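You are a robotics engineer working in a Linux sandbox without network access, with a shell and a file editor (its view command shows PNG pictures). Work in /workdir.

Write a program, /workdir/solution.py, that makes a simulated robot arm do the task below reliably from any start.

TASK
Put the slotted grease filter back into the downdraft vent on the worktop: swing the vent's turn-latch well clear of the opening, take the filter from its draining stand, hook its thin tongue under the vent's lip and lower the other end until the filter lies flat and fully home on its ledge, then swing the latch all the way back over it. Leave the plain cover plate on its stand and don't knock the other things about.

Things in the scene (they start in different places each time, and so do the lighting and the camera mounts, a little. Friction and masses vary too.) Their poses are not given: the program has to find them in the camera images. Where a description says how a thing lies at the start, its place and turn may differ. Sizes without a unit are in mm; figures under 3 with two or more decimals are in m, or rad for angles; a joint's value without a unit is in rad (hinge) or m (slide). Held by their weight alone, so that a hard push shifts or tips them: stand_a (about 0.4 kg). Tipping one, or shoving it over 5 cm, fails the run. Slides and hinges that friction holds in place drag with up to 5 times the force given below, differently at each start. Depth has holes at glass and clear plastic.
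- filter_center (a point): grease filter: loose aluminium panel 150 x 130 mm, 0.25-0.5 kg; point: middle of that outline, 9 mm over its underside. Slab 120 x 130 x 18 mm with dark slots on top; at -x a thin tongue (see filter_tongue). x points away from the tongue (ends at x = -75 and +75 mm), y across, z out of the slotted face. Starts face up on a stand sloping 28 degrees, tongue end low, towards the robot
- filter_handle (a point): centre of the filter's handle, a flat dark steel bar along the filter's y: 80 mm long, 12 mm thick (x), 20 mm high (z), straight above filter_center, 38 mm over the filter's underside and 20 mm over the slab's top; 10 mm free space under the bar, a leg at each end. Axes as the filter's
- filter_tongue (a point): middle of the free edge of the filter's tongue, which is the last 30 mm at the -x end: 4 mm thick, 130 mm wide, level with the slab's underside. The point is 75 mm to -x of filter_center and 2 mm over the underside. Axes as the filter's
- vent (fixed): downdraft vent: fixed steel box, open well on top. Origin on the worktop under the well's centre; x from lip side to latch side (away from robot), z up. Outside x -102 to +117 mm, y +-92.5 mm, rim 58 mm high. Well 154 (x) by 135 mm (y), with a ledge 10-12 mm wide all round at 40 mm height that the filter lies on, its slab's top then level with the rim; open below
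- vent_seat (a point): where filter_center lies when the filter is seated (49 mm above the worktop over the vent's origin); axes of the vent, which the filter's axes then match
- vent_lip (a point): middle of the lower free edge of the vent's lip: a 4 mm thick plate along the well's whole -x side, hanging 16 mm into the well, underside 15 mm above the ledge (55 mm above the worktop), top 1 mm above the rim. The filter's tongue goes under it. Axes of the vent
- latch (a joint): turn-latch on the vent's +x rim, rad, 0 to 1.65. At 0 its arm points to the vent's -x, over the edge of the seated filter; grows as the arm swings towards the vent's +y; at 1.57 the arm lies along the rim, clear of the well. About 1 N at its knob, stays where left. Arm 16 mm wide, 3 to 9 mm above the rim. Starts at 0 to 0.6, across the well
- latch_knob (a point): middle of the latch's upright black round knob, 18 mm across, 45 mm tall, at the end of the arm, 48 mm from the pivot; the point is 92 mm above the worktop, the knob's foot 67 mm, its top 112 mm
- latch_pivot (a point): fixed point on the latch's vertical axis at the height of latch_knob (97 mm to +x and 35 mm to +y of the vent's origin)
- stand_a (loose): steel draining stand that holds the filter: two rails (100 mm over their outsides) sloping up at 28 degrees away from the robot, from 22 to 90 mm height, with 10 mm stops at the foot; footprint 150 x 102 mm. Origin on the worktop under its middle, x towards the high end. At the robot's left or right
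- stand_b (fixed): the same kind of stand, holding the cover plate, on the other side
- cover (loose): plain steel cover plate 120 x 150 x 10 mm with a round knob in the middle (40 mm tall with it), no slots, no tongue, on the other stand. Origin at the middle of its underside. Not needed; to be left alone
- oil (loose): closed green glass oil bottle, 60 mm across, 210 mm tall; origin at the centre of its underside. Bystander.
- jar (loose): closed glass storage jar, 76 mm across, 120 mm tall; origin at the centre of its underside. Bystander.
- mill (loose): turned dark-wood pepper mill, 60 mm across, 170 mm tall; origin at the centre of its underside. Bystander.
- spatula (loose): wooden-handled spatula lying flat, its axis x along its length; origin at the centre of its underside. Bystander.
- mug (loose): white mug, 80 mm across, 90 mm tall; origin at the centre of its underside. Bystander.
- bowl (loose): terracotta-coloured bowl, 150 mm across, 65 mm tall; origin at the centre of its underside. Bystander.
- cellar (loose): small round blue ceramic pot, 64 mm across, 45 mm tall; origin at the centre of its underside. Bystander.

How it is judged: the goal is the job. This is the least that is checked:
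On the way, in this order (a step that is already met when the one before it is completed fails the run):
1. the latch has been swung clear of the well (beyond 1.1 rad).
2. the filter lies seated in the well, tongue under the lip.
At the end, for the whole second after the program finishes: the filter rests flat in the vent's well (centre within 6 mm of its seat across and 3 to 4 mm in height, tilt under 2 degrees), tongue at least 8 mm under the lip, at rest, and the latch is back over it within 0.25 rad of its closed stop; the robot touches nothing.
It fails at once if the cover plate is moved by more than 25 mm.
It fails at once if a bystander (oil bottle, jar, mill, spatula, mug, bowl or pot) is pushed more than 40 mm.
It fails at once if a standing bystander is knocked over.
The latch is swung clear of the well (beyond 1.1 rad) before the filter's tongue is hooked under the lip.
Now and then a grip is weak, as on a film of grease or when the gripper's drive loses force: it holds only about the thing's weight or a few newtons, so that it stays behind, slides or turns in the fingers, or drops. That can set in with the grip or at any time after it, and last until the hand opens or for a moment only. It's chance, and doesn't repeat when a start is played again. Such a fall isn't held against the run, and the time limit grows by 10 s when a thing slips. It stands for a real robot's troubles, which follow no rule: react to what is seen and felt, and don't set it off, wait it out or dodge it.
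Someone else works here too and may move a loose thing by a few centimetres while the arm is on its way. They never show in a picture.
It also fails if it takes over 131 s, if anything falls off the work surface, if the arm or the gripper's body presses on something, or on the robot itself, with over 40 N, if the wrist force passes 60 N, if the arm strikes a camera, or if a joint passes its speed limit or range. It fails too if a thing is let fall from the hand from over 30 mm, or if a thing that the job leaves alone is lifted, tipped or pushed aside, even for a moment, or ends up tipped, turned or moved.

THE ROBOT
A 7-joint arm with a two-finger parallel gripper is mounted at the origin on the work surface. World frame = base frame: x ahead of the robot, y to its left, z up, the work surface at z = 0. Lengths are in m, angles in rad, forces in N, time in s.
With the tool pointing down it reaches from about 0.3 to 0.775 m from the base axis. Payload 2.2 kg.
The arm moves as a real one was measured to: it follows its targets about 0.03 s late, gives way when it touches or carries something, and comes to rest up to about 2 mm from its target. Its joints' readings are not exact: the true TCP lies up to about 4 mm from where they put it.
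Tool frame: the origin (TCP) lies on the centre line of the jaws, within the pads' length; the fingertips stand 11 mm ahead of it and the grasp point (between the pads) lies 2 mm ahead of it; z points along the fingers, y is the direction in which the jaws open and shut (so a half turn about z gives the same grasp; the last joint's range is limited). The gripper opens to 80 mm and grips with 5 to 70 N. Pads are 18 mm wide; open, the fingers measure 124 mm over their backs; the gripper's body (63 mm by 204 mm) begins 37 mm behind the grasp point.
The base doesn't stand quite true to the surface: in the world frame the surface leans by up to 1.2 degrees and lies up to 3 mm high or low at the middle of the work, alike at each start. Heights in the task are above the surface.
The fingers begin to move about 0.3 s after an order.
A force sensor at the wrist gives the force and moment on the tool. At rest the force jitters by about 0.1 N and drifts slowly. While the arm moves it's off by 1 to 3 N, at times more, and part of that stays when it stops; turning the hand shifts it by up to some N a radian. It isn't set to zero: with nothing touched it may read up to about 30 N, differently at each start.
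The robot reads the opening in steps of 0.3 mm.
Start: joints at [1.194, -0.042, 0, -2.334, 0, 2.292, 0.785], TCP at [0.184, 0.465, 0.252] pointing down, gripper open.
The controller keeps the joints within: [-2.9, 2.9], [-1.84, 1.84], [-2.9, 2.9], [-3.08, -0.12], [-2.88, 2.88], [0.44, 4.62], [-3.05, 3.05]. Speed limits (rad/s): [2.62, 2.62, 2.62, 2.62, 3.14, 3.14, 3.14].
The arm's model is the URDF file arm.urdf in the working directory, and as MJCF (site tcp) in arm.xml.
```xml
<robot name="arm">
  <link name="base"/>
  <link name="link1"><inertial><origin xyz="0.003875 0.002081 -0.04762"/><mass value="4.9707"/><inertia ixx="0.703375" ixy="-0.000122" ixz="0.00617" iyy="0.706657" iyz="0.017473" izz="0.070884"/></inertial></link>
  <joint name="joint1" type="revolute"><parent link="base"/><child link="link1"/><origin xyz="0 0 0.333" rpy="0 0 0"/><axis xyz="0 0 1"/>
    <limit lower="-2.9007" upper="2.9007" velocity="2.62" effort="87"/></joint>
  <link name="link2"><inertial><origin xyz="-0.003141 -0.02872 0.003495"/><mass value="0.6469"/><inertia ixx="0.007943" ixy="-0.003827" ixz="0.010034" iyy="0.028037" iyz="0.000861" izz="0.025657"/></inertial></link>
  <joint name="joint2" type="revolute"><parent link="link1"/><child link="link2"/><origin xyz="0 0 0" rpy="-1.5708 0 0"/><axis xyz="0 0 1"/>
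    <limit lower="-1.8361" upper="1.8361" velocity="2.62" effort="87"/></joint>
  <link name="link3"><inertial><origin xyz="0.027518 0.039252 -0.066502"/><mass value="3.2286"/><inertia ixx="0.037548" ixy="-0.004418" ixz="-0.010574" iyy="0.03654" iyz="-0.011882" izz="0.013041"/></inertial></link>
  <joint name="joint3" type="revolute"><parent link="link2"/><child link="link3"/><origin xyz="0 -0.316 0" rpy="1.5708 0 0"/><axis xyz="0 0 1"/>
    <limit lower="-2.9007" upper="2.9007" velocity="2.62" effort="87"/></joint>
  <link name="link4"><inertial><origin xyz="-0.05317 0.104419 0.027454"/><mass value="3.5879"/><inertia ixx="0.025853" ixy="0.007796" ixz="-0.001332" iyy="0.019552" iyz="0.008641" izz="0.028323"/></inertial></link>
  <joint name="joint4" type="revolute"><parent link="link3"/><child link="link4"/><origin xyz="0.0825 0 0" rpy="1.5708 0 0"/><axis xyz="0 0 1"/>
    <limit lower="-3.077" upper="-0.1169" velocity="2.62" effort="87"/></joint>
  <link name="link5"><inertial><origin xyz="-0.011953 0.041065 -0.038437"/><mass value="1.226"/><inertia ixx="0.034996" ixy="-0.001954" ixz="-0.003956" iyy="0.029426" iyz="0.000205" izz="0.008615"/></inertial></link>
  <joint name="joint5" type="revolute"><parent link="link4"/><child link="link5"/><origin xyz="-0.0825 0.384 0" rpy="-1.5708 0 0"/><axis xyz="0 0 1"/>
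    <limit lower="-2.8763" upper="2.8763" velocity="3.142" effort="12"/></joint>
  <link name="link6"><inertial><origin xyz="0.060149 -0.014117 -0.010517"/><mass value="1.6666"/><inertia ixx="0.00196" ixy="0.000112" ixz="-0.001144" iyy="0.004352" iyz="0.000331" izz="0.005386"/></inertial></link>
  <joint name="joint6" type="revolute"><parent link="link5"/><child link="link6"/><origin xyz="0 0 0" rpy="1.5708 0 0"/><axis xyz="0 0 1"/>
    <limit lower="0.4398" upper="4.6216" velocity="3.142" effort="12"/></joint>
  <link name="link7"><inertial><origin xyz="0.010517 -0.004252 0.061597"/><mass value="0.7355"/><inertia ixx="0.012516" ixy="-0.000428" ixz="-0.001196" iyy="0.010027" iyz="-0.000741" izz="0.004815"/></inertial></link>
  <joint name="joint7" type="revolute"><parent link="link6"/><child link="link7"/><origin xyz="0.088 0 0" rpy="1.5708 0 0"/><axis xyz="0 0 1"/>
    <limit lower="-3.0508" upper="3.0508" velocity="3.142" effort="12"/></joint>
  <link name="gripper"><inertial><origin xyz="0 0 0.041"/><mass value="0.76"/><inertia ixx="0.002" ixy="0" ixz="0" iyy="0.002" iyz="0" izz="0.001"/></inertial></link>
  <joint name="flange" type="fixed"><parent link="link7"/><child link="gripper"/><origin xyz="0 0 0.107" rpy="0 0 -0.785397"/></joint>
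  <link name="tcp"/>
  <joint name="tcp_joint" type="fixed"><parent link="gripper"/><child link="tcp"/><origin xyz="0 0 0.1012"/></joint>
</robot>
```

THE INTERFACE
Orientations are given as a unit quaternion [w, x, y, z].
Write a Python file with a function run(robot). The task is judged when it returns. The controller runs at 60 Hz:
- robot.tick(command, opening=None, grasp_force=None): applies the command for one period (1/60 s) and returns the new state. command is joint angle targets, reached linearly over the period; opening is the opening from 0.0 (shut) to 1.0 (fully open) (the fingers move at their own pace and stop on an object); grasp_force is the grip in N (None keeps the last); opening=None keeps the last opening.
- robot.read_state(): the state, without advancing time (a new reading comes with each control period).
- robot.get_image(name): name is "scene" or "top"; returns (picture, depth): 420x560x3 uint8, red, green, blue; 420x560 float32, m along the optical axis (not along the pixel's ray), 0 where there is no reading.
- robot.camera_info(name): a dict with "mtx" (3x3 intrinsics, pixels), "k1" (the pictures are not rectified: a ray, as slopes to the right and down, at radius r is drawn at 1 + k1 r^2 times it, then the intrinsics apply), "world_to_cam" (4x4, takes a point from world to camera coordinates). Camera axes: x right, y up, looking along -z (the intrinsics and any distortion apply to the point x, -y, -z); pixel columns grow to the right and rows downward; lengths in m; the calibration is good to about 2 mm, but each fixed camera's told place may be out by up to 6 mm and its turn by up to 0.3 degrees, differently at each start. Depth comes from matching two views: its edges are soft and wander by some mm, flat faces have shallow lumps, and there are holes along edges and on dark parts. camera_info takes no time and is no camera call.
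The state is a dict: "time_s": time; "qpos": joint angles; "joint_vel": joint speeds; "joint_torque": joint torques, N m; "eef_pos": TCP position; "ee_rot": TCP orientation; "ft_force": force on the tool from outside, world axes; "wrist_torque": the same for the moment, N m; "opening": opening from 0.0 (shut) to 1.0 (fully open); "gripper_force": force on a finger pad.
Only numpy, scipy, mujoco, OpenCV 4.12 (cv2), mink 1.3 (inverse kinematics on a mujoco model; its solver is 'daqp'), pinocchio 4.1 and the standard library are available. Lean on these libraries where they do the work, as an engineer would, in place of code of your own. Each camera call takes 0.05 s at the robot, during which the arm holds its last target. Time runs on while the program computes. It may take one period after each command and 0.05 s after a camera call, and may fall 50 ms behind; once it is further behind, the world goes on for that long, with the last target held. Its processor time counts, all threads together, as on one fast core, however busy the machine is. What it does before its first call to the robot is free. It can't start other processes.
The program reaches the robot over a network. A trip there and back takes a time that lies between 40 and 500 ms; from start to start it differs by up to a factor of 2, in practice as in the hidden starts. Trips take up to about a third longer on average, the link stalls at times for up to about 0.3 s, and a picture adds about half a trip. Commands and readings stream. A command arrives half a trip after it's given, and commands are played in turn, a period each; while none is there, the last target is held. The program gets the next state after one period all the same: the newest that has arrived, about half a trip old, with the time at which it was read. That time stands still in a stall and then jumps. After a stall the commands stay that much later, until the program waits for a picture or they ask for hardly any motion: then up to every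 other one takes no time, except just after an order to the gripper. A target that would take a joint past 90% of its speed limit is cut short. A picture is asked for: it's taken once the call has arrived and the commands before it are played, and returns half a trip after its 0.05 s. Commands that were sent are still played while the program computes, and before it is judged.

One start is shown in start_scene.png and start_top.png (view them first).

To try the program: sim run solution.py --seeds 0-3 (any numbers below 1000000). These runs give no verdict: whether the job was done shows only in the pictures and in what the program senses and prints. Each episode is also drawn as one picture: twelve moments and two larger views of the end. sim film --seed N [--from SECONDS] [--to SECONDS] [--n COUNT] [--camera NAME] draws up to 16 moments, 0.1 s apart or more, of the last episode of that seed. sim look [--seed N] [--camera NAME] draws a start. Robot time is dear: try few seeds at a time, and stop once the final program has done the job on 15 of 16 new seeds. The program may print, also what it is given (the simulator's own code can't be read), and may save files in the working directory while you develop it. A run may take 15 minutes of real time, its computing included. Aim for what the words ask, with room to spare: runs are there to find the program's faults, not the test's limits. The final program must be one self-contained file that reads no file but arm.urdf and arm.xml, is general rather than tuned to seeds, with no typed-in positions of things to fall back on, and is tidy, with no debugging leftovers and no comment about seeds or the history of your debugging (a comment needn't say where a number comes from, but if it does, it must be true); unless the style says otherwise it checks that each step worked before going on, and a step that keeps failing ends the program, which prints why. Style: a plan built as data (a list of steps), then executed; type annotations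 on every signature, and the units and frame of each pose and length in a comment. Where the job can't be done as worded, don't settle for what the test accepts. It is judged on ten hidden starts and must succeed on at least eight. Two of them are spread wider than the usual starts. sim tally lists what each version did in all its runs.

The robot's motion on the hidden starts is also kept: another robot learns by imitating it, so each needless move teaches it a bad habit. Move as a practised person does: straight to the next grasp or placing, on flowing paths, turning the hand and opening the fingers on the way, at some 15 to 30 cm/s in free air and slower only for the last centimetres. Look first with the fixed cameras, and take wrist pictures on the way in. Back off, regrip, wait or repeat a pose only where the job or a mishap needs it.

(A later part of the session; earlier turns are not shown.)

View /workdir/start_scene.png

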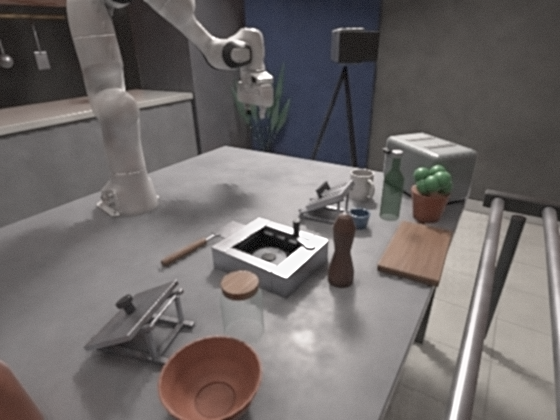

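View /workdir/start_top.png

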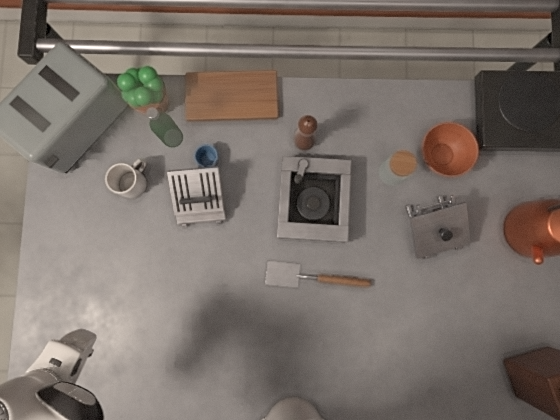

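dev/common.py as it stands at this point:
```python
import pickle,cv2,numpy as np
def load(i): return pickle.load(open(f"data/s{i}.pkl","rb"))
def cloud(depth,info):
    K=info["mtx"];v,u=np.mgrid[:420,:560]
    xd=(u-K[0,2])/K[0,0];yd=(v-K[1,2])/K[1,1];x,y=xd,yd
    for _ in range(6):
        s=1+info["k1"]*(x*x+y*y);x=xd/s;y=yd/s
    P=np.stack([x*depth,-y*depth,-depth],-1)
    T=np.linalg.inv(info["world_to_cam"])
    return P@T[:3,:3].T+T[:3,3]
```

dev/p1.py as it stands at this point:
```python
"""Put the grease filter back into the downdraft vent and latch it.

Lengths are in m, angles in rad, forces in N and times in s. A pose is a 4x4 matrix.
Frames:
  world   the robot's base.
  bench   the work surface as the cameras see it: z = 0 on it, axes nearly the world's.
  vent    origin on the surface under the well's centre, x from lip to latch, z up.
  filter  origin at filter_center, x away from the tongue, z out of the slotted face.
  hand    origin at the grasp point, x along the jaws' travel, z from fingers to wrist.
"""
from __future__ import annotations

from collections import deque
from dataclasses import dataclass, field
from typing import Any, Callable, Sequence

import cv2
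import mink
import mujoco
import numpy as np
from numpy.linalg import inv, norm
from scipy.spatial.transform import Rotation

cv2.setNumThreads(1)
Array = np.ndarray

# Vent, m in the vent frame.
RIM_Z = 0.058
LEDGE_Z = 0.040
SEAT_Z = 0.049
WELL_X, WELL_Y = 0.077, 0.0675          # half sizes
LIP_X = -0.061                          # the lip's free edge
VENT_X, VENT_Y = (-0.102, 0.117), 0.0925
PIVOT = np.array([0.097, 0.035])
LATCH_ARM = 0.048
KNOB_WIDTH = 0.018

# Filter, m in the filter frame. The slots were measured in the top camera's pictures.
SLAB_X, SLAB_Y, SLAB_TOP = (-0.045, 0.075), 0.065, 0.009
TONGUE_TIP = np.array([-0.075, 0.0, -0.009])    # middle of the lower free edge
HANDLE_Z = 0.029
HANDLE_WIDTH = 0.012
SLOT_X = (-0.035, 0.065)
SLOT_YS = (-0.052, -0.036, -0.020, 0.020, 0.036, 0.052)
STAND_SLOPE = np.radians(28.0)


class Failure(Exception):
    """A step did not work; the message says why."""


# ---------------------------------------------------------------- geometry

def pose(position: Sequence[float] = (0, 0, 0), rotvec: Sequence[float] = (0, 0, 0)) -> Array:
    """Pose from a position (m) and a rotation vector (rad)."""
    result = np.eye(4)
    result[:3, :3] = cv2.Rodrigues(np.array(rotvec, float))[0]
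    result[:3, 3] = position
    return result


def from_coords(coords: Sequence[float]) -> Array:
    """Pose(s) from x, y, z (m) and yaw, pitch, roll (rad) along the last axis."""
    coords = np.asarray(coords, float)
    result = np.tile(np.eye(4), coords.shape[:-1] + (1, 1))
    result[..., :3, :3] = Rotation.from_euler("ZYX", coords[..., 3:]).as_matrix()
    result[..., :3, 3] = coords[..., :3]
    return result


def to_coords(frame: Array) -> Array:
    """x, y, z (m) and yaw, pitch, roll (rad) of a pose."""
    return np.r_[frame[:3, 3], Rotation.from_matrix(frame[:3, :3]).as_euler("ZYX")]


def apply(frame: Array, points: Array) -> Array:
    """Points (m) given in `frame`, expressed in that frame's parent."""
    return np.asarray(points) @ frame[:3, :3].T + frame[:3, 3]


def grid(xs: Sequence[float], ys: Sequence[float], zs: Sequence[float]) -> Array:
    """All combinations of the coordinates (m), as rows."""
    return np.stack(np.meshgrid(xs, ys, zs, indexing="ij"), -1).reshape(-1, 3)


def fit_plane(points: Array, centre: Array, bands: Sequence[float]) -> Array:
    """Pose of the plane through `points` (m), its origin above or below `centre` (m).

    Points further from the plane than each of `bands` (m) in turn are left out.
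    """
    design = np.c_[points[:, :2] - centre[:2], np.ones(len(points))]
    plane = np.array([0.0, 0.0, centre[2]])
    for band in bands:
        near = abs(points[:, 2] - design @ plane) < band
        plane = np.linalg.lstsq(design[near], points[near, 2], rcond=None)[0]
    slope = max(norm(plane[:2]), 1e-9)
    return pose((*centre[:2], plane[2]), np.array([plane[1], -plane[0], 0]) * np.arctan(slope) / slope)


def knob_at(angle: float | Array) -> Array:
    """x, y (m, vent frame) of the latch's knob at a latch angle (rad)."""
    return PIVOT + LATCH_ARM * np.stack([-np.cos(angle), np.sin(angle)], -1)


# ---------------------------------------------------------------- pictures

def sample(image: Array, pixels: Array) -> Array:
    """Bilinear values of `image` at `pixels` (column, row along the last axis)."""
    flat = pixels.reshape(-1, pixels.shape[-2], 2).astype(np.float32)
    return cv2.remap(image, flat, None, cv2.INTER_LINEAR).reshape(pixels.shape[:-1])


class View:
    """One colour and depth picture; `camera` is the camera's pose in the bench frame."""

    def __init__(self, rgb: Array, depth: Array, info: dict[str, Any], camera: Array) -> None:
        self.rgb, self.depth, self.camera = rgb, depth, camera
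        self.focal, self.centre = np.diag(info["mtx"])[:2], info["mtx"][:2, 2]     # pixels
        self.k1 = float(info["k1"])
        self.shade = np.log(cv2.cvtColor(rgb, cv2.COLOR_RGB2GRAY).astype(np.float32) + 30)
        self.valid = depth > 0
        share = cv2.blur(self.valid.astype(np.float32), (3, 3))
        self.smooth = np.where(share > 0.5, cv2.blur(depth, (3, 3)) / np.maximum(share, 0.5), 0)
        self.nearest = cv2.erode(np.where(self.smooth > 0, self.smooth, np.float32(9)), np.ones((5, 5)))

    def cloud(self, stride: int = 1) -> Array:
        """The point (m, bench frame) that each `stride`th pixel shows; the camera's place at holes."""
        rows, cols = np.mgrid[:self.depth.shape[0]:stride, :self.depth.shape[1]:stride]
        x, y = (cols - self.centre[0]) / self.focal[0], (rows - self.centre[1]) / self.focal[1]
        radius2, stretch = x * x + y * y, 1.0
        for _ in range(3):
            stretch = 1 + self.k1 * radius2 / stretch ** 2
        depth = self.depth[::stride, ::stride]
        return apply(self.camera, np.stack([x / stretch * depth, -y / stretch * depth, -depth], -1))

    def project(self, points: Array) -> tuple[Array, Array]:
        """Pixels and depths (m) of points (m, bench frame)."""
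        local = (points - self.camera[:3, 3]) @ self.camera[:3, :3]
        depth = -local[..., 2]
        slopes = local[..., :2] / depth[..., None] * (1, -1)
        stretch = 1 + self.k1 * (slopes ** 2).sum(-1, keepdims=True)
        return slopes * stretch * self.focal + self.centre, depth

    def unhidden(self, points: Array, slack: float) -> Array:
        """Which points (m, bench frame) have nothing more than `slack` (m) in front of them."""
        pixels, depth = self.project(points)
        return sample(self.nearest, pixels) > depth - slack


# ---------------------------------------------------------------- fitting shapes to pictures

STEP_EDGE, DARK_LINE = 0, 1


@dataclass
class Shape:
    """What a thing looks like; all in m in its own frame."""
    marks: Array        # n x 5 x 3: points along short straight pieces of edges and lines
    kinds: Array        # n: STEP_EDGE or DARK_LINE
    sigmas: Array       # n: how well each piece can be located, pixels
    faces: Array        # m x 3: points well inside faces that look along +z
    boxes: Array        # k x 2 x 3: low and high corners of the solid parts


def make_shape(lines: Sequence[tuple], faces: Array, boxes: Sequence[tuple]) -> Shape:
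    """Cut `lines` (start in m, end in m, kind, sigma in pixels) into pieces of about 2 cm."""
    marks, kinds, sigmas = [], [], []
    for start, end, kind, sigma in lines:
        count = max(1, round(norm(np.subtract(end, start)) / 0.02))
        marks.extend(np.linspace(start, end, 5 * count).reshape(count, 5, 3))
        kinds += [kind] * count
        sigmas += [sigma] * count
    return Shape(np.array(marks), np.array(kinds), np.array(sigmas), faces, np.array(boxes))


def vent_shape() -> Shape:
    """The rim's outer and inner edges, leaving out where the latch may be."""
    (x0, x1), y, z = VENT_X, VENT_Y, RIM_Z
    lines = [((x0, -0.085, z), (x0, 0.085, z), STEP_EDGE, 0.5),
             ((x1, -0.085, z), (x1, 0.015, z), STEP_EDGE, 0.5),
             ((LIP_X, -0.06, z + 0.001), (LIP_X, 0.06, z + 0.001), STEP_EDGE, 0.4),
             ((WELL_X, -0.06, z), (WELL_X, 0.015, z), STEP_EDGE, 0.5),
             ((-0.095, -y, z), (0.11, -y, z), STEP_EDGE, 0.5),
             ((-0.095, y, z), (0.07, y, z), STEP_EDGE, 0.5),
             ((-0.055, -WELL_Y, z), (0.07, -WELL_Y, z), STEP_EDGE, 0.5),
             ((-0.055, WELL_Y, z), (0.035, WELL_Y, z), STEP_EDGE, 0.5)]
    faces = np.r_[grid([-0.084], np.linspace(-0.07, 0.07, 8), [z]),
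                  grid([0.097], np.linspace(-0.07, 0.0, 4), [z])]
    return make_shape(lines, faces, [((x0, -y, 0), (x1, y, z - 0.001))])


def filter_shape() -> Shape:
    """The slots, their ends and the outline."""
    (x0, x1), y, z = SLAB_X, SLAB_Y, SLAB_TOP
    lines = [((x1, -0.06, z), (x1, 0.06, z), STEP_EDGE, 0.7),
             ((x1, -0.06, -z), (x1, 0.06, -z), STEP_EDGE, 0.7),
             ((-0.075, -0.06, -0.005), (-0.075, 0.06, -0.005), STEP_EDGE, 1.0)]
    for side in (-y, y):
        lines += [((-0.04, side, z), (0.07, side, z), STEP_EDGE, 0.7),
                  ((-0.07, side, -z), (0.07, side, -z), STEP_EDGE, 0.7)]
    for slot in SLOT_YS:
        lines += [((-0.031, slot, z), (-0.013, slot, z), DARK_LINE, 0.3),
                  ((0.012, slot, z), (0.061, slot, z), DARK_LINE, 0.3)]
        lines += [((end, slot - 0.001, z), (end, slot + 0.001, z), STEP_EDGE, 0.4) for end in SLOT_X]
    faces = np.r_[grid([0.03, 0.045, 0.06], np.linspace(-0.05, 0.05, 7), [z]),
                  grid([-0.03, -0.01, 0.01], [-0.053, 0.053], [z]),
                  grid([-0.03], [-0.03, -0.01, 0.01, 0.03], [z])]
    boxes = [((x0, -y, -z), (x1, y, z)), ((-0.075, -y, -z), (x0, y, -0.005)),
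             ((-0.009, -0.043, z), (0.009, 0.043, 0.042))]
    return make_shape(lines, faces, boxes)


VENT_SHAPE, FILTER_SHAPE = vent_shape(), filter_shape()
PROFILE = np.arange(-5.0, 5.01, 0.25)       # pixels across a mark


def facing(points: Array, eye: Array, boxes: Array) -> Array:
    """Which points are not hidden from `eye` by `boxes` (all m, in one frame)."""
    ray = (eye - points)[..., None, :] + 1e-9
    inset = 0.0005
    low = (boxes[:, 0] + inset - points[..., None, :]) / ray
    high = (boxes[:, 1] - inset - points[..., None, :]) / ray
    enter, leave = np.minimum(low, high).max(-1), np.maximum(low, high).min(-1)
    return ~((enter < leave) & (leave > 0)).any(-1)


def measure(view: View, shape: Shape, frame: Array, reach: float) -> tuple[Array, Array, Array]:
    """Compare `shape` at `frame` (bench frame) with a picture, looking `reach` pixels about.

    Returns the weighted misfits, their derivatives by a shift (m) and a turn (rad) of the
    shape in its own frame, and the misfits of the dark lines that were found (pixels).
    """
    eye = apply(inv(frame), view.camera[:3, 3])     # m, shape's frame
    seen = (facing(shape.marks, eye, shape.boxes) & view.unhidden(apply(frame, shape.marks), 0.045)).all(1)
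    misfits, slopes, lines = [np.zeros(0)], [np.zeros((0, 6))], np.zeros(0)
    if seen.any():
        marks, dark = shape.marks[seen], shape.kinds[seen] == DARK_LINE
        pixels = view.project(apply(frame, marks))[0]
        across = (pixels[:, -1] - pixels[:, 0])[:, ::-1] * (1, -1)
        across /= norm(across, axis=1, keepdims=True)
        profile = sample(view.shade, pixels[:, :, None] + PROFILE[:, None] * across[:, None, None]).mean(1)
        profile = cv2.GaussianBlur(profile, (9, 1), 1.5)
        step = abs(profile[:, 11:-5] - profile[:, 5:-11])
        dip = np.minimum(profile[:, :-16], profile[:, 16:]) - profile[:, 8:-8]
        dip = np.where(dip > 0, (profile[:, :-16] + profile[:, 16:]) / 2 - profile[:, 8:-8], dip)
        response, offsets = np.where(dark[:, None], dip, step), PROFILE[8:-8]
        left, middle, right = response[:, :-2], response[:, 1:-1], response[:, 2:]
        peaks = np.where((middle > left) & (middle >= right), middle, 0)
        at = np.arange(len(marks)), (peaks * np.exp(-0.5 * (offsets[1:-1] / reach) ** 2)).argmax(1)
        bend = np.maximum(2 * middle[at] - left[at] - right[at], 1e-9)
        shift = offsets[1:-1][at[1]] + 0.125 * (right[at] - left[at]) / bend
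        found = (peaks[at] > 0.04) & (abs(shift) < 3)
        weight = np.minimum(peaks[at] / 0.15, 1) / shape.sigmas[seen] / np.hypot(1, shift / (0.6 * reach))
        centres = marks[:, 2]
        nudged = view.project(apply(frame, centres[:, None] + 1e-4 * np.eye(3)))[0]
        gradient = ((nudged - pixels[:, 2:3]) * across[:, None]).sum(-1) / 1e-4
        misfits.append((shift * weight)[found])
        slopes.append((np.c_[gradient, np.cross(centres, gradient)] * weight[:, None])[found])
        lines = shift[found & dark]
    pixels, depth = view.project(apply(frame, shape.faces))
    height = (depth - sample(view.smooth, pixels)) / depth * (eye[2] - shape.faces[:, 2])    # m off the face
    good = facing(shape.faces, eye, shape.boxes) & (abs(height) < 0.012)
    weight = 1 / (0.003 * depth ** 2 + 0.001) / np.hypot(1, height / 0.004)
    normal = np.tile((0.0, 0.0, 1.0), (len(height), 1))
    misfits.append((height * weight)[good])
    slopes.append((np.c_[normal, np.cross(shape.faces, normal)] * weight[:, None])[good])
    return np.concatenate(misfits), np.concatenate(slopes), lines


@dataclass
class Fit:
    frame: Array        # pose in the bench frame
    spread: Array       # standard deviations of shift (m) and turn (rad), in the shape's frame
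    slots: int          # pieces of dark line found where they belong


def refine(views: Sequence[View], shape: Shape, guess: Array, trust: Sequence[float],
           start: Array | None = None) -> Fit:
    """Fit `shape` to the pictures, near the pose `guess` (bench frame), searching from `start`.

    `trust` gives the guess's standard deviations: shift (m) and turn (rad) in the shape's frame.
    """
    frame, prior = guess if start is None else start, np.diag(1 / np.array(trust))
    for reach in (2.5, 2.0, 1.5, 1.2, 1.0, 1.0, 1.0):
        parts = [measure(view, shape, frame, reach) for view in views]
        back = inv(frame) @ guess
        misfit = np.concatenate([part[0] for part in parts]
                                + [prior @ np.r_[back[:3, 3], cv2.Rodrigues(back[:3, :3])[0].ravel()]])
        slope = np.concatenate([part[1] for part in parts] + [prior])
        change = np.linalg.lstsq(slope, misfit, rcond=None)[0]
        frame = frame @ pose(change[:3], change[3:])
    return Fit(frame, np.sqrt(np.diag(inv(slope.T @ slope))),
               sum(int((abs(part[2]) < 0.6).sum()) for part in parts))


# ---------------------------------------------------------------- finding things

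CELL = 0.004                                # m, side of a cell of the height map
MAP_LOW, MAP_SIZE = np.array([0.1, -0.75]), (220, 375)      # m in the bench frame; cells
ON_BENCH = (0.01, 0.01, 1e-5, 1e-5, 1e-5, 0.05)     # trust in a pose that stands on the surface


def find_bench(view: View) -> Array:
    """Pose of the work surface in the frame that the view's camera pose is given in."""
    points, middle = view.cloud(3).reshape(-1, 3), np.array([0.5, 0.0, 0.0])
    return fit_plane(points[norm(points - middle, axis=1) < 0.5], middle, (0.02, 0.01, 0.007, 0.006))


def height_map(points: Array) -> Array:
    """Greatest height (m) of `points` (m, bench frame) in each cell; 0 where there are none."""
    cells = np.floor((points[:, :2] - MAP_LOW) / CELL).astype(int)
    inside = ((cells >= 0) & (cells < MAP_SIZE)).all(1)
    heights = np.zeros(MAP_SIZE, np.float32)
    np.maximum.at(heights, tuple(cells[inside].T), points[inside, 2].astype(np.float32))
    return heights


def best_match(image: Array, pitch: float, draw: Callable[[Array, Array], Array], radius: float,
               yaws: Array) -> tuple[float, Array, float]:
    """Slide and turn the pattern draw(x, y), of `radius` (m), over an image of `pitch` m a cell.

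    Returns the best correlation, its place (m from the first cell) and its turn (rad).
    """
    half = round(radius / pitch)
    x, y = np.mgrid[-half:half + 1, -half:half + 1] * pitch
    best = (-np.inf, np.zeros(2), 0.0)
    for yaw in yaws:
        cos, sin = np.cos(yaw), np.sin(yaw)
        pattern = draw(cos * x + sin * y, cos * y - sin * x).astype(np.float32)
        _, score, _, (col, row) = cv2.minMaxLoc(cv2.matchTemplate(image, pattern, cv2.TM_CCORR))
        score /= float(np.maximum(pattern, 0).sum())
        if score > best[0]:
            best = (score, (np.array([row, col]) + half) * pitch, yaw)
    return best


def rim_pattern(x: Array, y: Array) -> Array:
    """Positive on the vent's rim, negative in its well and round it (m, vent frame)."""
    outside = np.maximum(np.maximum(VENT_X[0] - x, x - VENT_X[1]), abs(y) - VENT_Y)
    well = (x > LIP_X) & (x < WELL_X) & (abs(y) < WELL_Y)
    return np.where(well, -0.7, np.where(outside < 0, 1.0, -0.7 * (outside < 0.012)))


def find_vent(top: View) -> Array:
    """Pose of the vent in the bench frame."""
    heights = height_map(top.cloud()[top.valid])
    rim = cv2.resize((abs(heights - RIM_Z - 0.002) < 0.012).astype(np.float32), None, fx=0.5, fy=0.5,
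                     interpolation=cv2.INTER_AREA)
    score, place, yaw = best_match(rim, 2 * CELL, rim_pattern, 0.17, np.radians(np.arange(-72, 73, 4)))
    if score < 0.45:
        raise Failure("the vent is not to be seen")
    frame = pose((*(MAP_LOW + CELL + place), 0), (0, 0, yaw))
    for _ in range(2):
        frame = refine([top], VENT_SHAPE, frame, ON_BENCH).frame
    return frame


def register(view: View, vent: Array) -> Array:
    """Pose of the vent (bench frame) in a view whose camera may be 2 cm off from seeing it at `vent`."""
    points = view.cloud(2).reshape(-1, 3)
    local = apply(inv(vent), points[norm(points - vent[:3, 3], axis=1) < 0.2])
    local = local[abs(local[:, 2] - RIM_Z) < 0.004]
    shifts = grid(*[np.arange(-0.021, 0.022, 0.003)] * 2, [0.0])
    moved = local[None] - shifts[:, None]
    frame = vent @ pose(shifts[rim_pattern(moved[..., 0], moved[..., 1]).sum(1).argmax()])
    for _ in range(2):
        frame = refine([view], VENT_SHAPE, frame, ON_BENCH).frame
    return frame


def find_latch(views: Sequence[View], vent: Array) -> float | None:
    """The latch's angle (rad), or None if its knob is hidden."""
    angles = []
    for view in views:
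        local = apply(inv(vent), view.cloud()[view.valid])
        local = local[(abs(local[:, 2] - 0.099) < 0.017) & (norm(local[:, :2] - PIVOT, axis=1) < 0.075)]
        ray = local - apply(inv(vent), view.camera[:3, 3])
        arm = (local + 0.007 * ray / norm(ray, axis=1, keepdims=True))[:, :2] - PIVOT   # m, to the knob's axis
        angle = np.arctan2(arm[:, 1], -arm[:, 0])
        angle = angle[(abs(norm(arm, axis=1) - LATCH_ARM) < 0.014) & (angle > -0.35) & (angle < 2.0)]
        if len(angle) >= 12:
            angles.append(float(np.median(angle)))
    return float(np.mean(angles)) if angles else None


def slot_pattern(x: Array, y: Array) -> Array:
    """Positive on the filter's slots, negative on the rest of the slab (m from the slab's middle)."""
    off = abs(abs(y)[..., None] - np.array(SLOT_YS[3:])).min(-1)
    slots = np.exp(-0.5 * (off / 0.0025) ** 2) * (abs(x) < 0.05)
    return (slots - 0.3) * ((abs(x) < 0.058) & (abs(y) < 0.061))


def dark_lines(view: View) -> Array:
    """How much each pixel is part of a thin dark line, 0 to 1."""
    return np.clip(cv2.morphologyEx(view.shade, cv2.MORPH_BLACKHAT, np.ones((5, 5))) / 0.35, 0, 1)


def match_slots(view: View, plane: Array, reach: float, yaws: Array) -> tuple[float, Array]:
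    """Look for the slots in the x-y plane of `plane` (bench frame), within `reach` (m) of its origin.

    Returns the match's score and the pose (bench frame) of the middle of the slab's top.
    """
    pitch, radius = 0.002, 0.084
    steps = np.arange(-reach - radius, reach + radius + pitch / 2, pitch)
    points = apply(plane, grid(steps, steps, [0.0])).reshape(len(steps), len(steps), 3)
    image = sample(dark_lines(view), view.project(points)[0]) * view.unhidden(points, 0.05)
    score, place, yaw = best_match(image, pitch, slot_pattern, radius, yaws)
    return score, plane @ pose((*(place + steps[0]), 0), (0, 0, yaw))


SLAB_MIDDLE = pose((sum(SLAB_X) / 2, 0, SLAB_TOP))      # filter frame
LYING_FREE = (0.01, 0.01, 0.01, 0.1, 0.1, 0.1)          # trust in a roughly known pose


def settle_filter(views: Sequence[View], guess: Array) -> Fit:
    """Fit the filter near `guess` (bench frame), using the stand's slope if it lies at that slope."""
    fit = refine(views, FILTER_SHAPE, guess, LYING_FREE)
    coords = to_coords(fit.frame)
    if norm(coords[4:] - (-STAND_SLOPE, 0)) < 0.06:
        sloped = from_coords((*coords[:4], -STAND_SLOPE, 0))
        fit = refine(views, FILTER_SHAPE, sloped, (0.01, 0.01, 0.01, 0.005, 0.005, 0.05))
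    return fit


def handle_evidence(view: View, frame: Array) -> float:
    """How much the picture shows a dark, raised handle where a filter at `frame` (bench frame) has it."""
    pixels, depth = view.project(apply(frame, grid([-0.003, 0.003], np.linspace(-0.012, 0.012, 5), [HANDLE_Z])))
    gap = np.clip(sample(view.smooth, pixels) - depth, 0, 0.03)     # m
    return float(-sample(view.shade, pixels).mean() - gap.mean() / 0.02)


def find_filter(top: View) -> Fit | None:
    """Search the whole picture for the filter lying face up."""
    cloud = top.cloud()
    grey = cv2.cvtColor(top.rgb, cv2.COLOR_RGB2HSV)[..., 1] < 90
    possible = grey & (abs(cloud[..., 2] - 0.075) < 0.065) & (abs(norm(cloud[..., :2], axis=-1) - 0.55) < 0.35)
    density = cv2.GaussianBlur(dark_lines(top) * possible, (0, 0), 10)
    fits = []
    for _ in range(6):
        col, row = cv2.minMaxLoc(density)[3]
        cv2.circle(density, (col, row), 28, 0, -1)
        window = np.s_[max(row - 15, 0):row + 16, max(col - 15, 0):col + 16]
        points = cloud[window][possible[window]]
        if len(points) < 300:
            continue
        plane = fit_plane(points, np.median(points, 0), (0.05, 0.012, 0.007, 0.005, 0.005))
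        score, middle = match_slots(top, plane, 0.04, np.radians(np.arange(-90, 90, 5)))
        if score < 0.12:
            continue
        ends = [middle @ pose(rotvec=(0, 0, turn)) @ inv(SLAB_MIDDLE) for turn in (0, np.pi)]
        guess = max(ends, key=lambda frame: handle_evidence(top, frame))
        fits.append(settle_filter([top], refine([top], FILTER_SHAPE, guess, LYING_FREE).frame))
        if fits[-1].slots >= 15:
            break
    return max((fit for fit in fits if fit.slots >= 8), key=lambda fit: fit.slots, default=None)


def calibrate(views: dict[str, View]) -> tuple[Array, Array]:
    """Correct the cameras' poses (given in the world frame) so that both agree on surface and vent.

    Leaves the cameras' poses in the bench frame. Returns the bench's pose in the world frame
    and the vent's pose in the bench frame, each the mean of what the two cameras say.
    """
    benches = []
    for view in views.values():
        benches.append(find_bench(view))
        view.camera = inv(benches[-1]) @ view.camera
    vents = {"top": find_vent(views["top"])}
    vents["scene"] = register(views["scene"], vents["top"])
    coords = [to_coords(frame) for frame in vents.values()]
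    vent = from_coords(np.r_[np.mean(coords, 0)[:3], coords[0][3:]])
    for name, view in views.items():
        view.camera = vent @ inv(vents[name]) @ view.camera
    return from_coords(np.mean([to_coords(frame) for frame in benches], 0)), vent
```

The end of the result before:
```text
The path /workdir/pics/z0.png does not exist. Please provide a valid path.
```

```bash
cd /workdir; cat > dev/t.py <<'E'
from common import load
from p1 import *
for i in range(12):
    d=load(i);top=View(*d["top"][0],d["top_info"],inv(d["top_info"]["world_to_cam"]));B=find_bench(top);top.camera=inv(B)@top.camera
    heights = height_map(top.cloud()[top.valid])
    rim = cv2.resize((abs(heights - RIM_Z - 0.002) < 0.012).astype(np.float32), None, fx=0.5, fy=0.5,interpolation=cv2.INTER_AREA)
    print(to_coords(B).round(4),best_match(rim, 2 * CELL, rim_pattern, 0.17, np.radians(np.arange(-72, 73, 4))))
E
python dev/t.py
```

```text
[ 0.5     0.     -0.0052 -0.      0.0078 -0.0009] (0.10510202747044689, array([0.272, 0.176]), np.float64(1.1868238913561442))
[ 0.5     0.      0.0063 -0.      0.0095 -0.0065] (0.11991279069767442, array([0.224, 0.264]), np.float64(-1.0471975511965976))
[ 0.5     0.     -0.0005 -0.      0.0094 -0.0094] (0.11176900138631898, array([0.208, 0.272]), np.float64(-1.117010721276371))
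[ 0.5     0.     -0.0045 -0.      0.0087 -0.0037] (0.2848973428049395, array([0.168, 0.776]), np.float64(0.13962634015954636))
[ 0.5     0.      0.0028 -0.      0.0079 -0.004 ] (0.10243362381746636, array([0.192, 0.28 ]), np.float64(-0.4188790204786391))
[ 0.5     0.     -0.0018 -0.      0.008  -0.0051] (0.2997101272361866, array([0.192, 0.808]), np.float64(0.06981317007977318))
[ 0.5     0.      0.0005 -0.      0.0078 -0.0066] (0.15073529411764705, array([0.248, 0.264]), np.float64(0.8377580409572782))
[ 0.5     0.      0.0029 -0.      0.0055 -0.0083] (0.09396801438442497, array([0.168, 0.336]), np.float64(-1.0471975511965976))
[ 0.5     0.     -0.0048 -0.      0.0034 -0.0059] (0.2927113524678845, array([0.176, 0.752]), np.float64(-0.20943951023931956))
[ 0.5     0.     -0.0038 -0.      0.007  -0.0064] (0.283695630059726, array([0.184, 0.728]), np.float64(-0.06981317007977318))
[ 5.00e-01  0.00e+00 -6.00e-04 -0.00e+00  1.14e-02 -4.00e-04] (0.14205538913737928, array([0.176, 0.256]), np.float64(-0.4886921905584123))
[ 0.5     0.     -0.0009 -0.      0.0106 -0.0055] (0.08594202235125113, array([0.184, 0.32 ]), np.float64(-0.06981317007977318))
```

```bash
cd /workdir; cat >> dev/t.py <<'E'
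x,y=np.mgrid[-21:22,-21:22]*.008
print(np.round(rim_pattern(x,y)[::2,::2]*10).astype(int))
cv2.imwrite("pics/z.png",cv2.resize(np.vstack([np.clip(heights*2000,0,255),(abs(heights - RIM_Z - 0.002) < 0.012)*255]).astype(np.uint8),None,fx=2,fy=2))
E
python dev/t.py | tail -22
```

View /workdir/pics/z.png

```text
[[ 0  0  0  0  0  0  0  0  0  0  0  0  0  0  0  0  0  0  0  0  0  0]
 [ 0  0  0  0  0  0  0  0  0  0  0  0  0  0  0  0  0  0  0  0  0  0]
 [ 0  0  0  0  0  0  0  0  0  0  0  0  0  0  0  0  0  0  0  0  0  0]
 [ 0  0  0  0  0  0  0  0  0  0  0  0  0  0  0  0  0  0  0  0  0  0]
 [ 0  0  0  0 -7 -7 -7 -7 -7 -7 -7 -7 -7 -7 -7 -7 -7 -7  0  0  0  0]
 [ 0  0  0  0 -7 10 10 10 10 10 10 10 10 10 10 10 10 -7  0  0  0  0]
 [ 0  0  0  0 -7 10 10 10 10 10 10 10 10 10 10 10 10 -7  0  0  0  0]
 [ 0  0  0  0 -7 10 10 -7 -7 -7 -7 -7 -7 -7 -7 10 10 -7  0  0  0  0]
 [ 0  0  0  0 -7 10 10 -7 -7 -7 -7 -7 -7 -7 -7 10 10 -7  0  0  0  0]
 [ 0  0  0  0 -7 10 10 -7 -7 -7 -7 -7 -7 -7 -7 10 10 -7  0  0  0  0]
 [ 0  0  0  0 -7 10 10 -7 -7 -7 -7 -7 -7 -7 -7 10 10 -7  0  0  0  0]
 [ 0  0  0  0 -7 10 10 -7 -7 -7 -7 -7 -7 -7 -7 10 10 -7  0  0  0  0]
 [ 0  0  0  0 -7 10 10 -7 -7 -7 -7 -7 -7 -7 -7 10 10 -7  0  0  0  0]
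 [ 0  0  0  0 -7 10 10 -7 -7 -7 -7 -7 -7 -7 -7 10 10 -7  0  0  0  0]
 [ 0  0  0  0 -7 10 10 -7 -7 -7 -7 -7 -7 -7 -7 10 10 -7  0  0  0  0]
 [ 0  0  0  0 -7 10 10 -7 -7 -7 -7 -7 -7 -7 -7 10 10 -7  0  0  0  0]
 [ 0  0  0  0 -7 10 10 10 10 10 10 10 10 10 10 10 10 -7  0  0  0  0]
 [ 0  0  0  0 -7 10 10 10 10 10 10 10 10 10 10 10 10 -7  0  0  0  0]
 [ 0  0  0  0 -7 -7 -7 -7 -7 -7 -7 -7 -7 -7 -7 -7 -7 -7  0  0  0  0]
 [ 0  0  0  0  0  0  0  0  0  0  0  0  0  0  0  0  0  0  0  0  0  0]
 [ 0  0  0  0  0  0  0  0  0  0  0  0  0  0  0  0  0  0  0  0  0  0]
 [ 0  0  0  0  0  0  0  0  0  0  0  0  0  0  0  0  0  0  0  0  0  0]]
```

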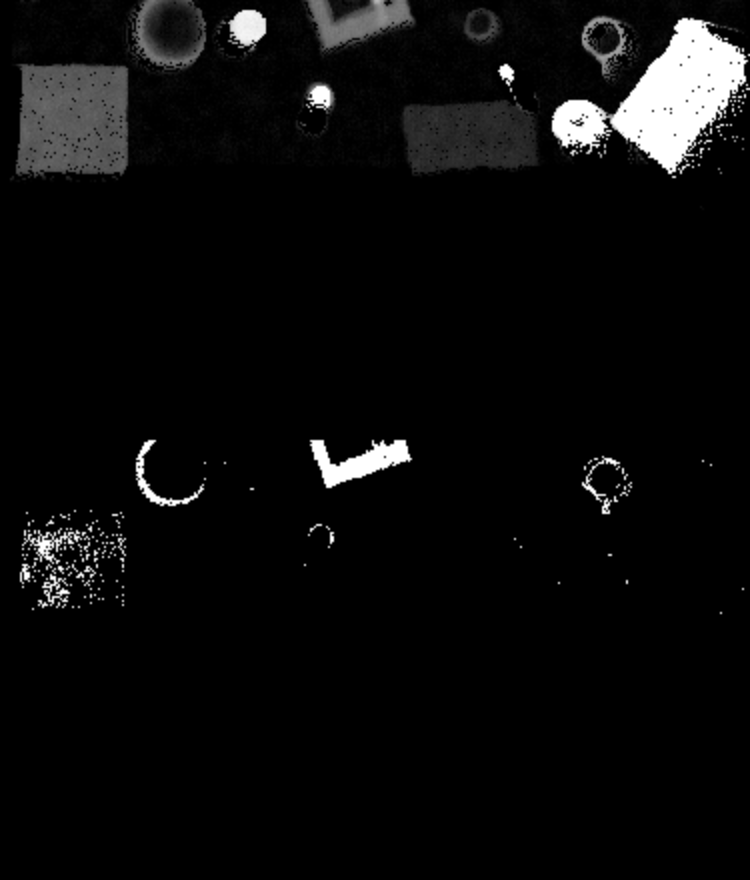

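```bash
cd /workdir; python - <<'E'
s=open("dev/p1.py").read()
s=s.replace("""    return fit_plane(points[norm(points - middle, axis=1) < 0.5], middle, (0.02, 0.01, 0.007, 0.006))""","""    points = points[norm(points - middle, axis=1) < 0.5]
    return fit_plane(points, middle, (0.02, 0.01, 0.007, 0.006)) @ pose(-middle)""")
open("dev/p1.py","w").write(s)
E
export OMP_NUM_THREADS=1; python dev/v5.py
```

View /workdir/pics/z0.png

```text
0 [568.7  96.   -0.5] corr [ 3.9 -5.6  1.3] F [ 449.3 -365.6   63.7   -7.6  -28.1    0.1] 13 sc [ 7.7  1.8 -1.   1.4  0.1  0.3] 8 latch 0.55 0.54 0.08 0.32
0 [568.4  96.   -0.5] corr [ 3.7 -5.6  1.3] F [ 449.1 -365.4   64.6   -7.5  -28.2    0.1] 13 sc [ 7.8  1.8 -2.2  1.1  0.2  0.5] 9 latch 0.59 0.53 0.07 0.33
1 [554.5 -96.8 -19.2] corr [ 2.3 -1.5  0.1] F [617.  251.1  64.7 -40.2 -28.2  -0.1] 13 sc [ 6.7 -2.5 -1.1  0.7  0.2  0.7] 0 latch 0.07 0.04 0.07 0.33
1 [554.4 -96.8 -19.2] corr [ 2.3 -1.5  0.1] F [617.1 251.1  64.4 -40.2 -28.2  -0.1] 13 sc [ 4.6 -7.6 -0.5  0.   0.3  0.4] 0 latch 0.04 0.03 0.07 0.34
2 [509.4 105.7 -20.2] corr [ 0.3  1.3 -1.5] F [ 447.5 -416.1   64.     3.5  -28.1    0.1] 13 sc [-2.4  2.6  1.9 -0.3  0.3  0.2] 11 latch 0.57 0.52 0.07 0.33
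2 [509.4 105.7 -20.1] corr [ 0.4  1.4 -1.4] F [ 447.3 -415.7   64.9    3.5  -28.1    0.1] 13 sc [-2.1  1.   1.1  0.2  0.3  0.3] 11 latch 0.64 0.56 0.07 0.33
3 [596.2  12.    7.9] corr [ 0.9 -1.2  3.5] F [515.6 441.8  63.4  -3.3 -28.1  -0.1] 13 sc [ 7.5  5.6 12.   5.3  6.3  6.9] 0 latch 0.57 0.55 0.07 0.35
3 [596.2  12.1   7.9] corr [ 0.9 -1.1  3.4] F [515.5 441.8  63.7  -3.3 -28.1  -0.1] 13 sc [ 7.7  4.5 11.7  5.3  6.   7.2] 2 latch 0.58 0.55 0.06 0.35
4 [503.3 -88.4  -6.5] corr [-2.1 -1.2 -1.1] F [591.9 296.8  65.  -28.  -28.2  -0.2] 13 sc [ -3.1 -14.3  -2.8  -3.3   0.1  -1.3] 2 latch 0.32 0.29 0.07 0.35
4 [503.2 -88.4  -6.5] corr [-2.2 -1.2 -1.2] F [592.  296.9  64.2 -28.1 -28.2  -0.1] 13 sc [ -7.4 -19.3  -2.2  -3.1   0.1  -1.3] 4 latch 0.27 0.29 0.07 0.34
5 [619.4  51.3   2.2] corr [ 1.6 -2.3  0.5] F [ 560.6 -295.    64.1   -1.4  -28.2    0.1] 13 sc [ 2.5  1.8  1.7 -0.2  0.4  0.4] 13 latch 0.20 0.20 0.07 0.35
5 [619.3  51.4   2.2] corr [ 1.6 -2.3  0.5] F [ 560.5 -294.9   64.5   -1.4  -28.2    0.1] 13 sc [ 1.9  2.   1.2 -0.2  0.5  0.5] 13 latch 0.19 0.20 0.06 0.35
6 [584.9 -17.6 -13.6] corr [ 5.6 -0.5 -1.6] F [532.2 205.7  64.8 -19.5 -28.2  -0.1] 14 sc [ -4.  -16.6  -0.6  -4.9   2.4   0.2] 0 latch 0.01 -0.02 0.07 0.35
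6 [584.9 -17.6 -13.6] corr [ 5.6 -0.5 -1.7] F [531.9 205.6  65.6 -19.6 -28.1  -0.1] 14 sc [ -5.2 -15.5  -1.3  -5.    2.5  -0. ] 0 latch -0.02 -0.05 0.07 0.33
7 [536.6 134.5   1.5] corr [ 0.8 -3.   0.3] F [ 574.2 -239.9   64.   -11.1  -28.1    0.1] 14 sc [18.9  5.3 -0.6  0.7  0.1  0.1] 7 latch 0.50 0.56 0.07 0.32
7 [536.6 134.5   1.6] corr [ 0.8 -3.   0.3] F [ 574.2 -239.9   64.   -11.1  -28.1    0.1] 14 sc [18.3  5.8 -1.2  1.1  0.   0.1] 7 latch 0.52 0.59 0.06 0.32
8 [609.   40.2 -11.4] corr [1.7 1.2 2.1] F [ 607.2 -339.2   64.    16.9  -28.1    0.1] 13 sc [8.1 0.6 0.5 0.8 0.3 0.4] 13 latch 0.10 0.08 0.07 0.33
8 [609.   40.1 -11.4] corr [1.8 1.  2.2] F [ 607.1 -339.1   64.9   16.9  -28.2    0.1] 13 sc [-2.8  0.3 -0.6  1.   0.2  0.4] 13 latch 0.09 0.07 0.06 0.32
9 [611.9  -0.3  -9.2] corr [-3.1 -3.2  3.1] F [ 469.2 -238.2   64.3   10.2  -28.2    0.1] 13 sc [-1.6  6.4  1.2 -0.6  0.4  0.7] 7 latch 0.47 0.46 0.07 0.35
9 [611.9  -0.3  -9.1] corr [-3.1 -3.2  3.1] F [ 469.2 -238.3   63.9   10.2  -28.1    0.1] 13 sc [-1.5  7.1  1.3 -0.8  0.4  1. ] 7 latch 0.44 0.47 0.07 0.35
10 [511.3 -79.9 -11.1] corr [ 4.2 -0.4  1.7] F [574.7 304.   63.2 -20.5 -28.2  -0.1] 13 sc [ 4.9 -0.4 -0.6 -2.9  3.6  0.4] 2 latch 0.51 0.44 0.07 0.32
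10 [511.3 -79.8 -11.1] corr [ 4.2 -0.3  1.7] F [574.6 303.9  63.8 -20.5 -28.2  -0.1] 13 sc [ 3.3 -5.4 -5.1 -1.9  0.2 -0.8] 2 latch 0.49 0.44 0.07 0.32
11 [560.7 -54.   19.4] corr [ 3.  -4.6 -0.1] F [438.7 211.8  64.   -1.5 -28.2  -0.1] 14 sc [-5.1  7.2  2.5  1.5  0.2  1.5] 1 latch 0.13 0.14 0.07 0.35
11 [560.7 -54.   19.4] corr [ 3.  -4.6  0. ] F [438.6 211.9  64.   -1.5 -28.2  -0.1] 14 sc [-7.3  7.   1.5  0.1  0.3  1.2] 4 latch 0.08 0.15 0.07 0.35
```

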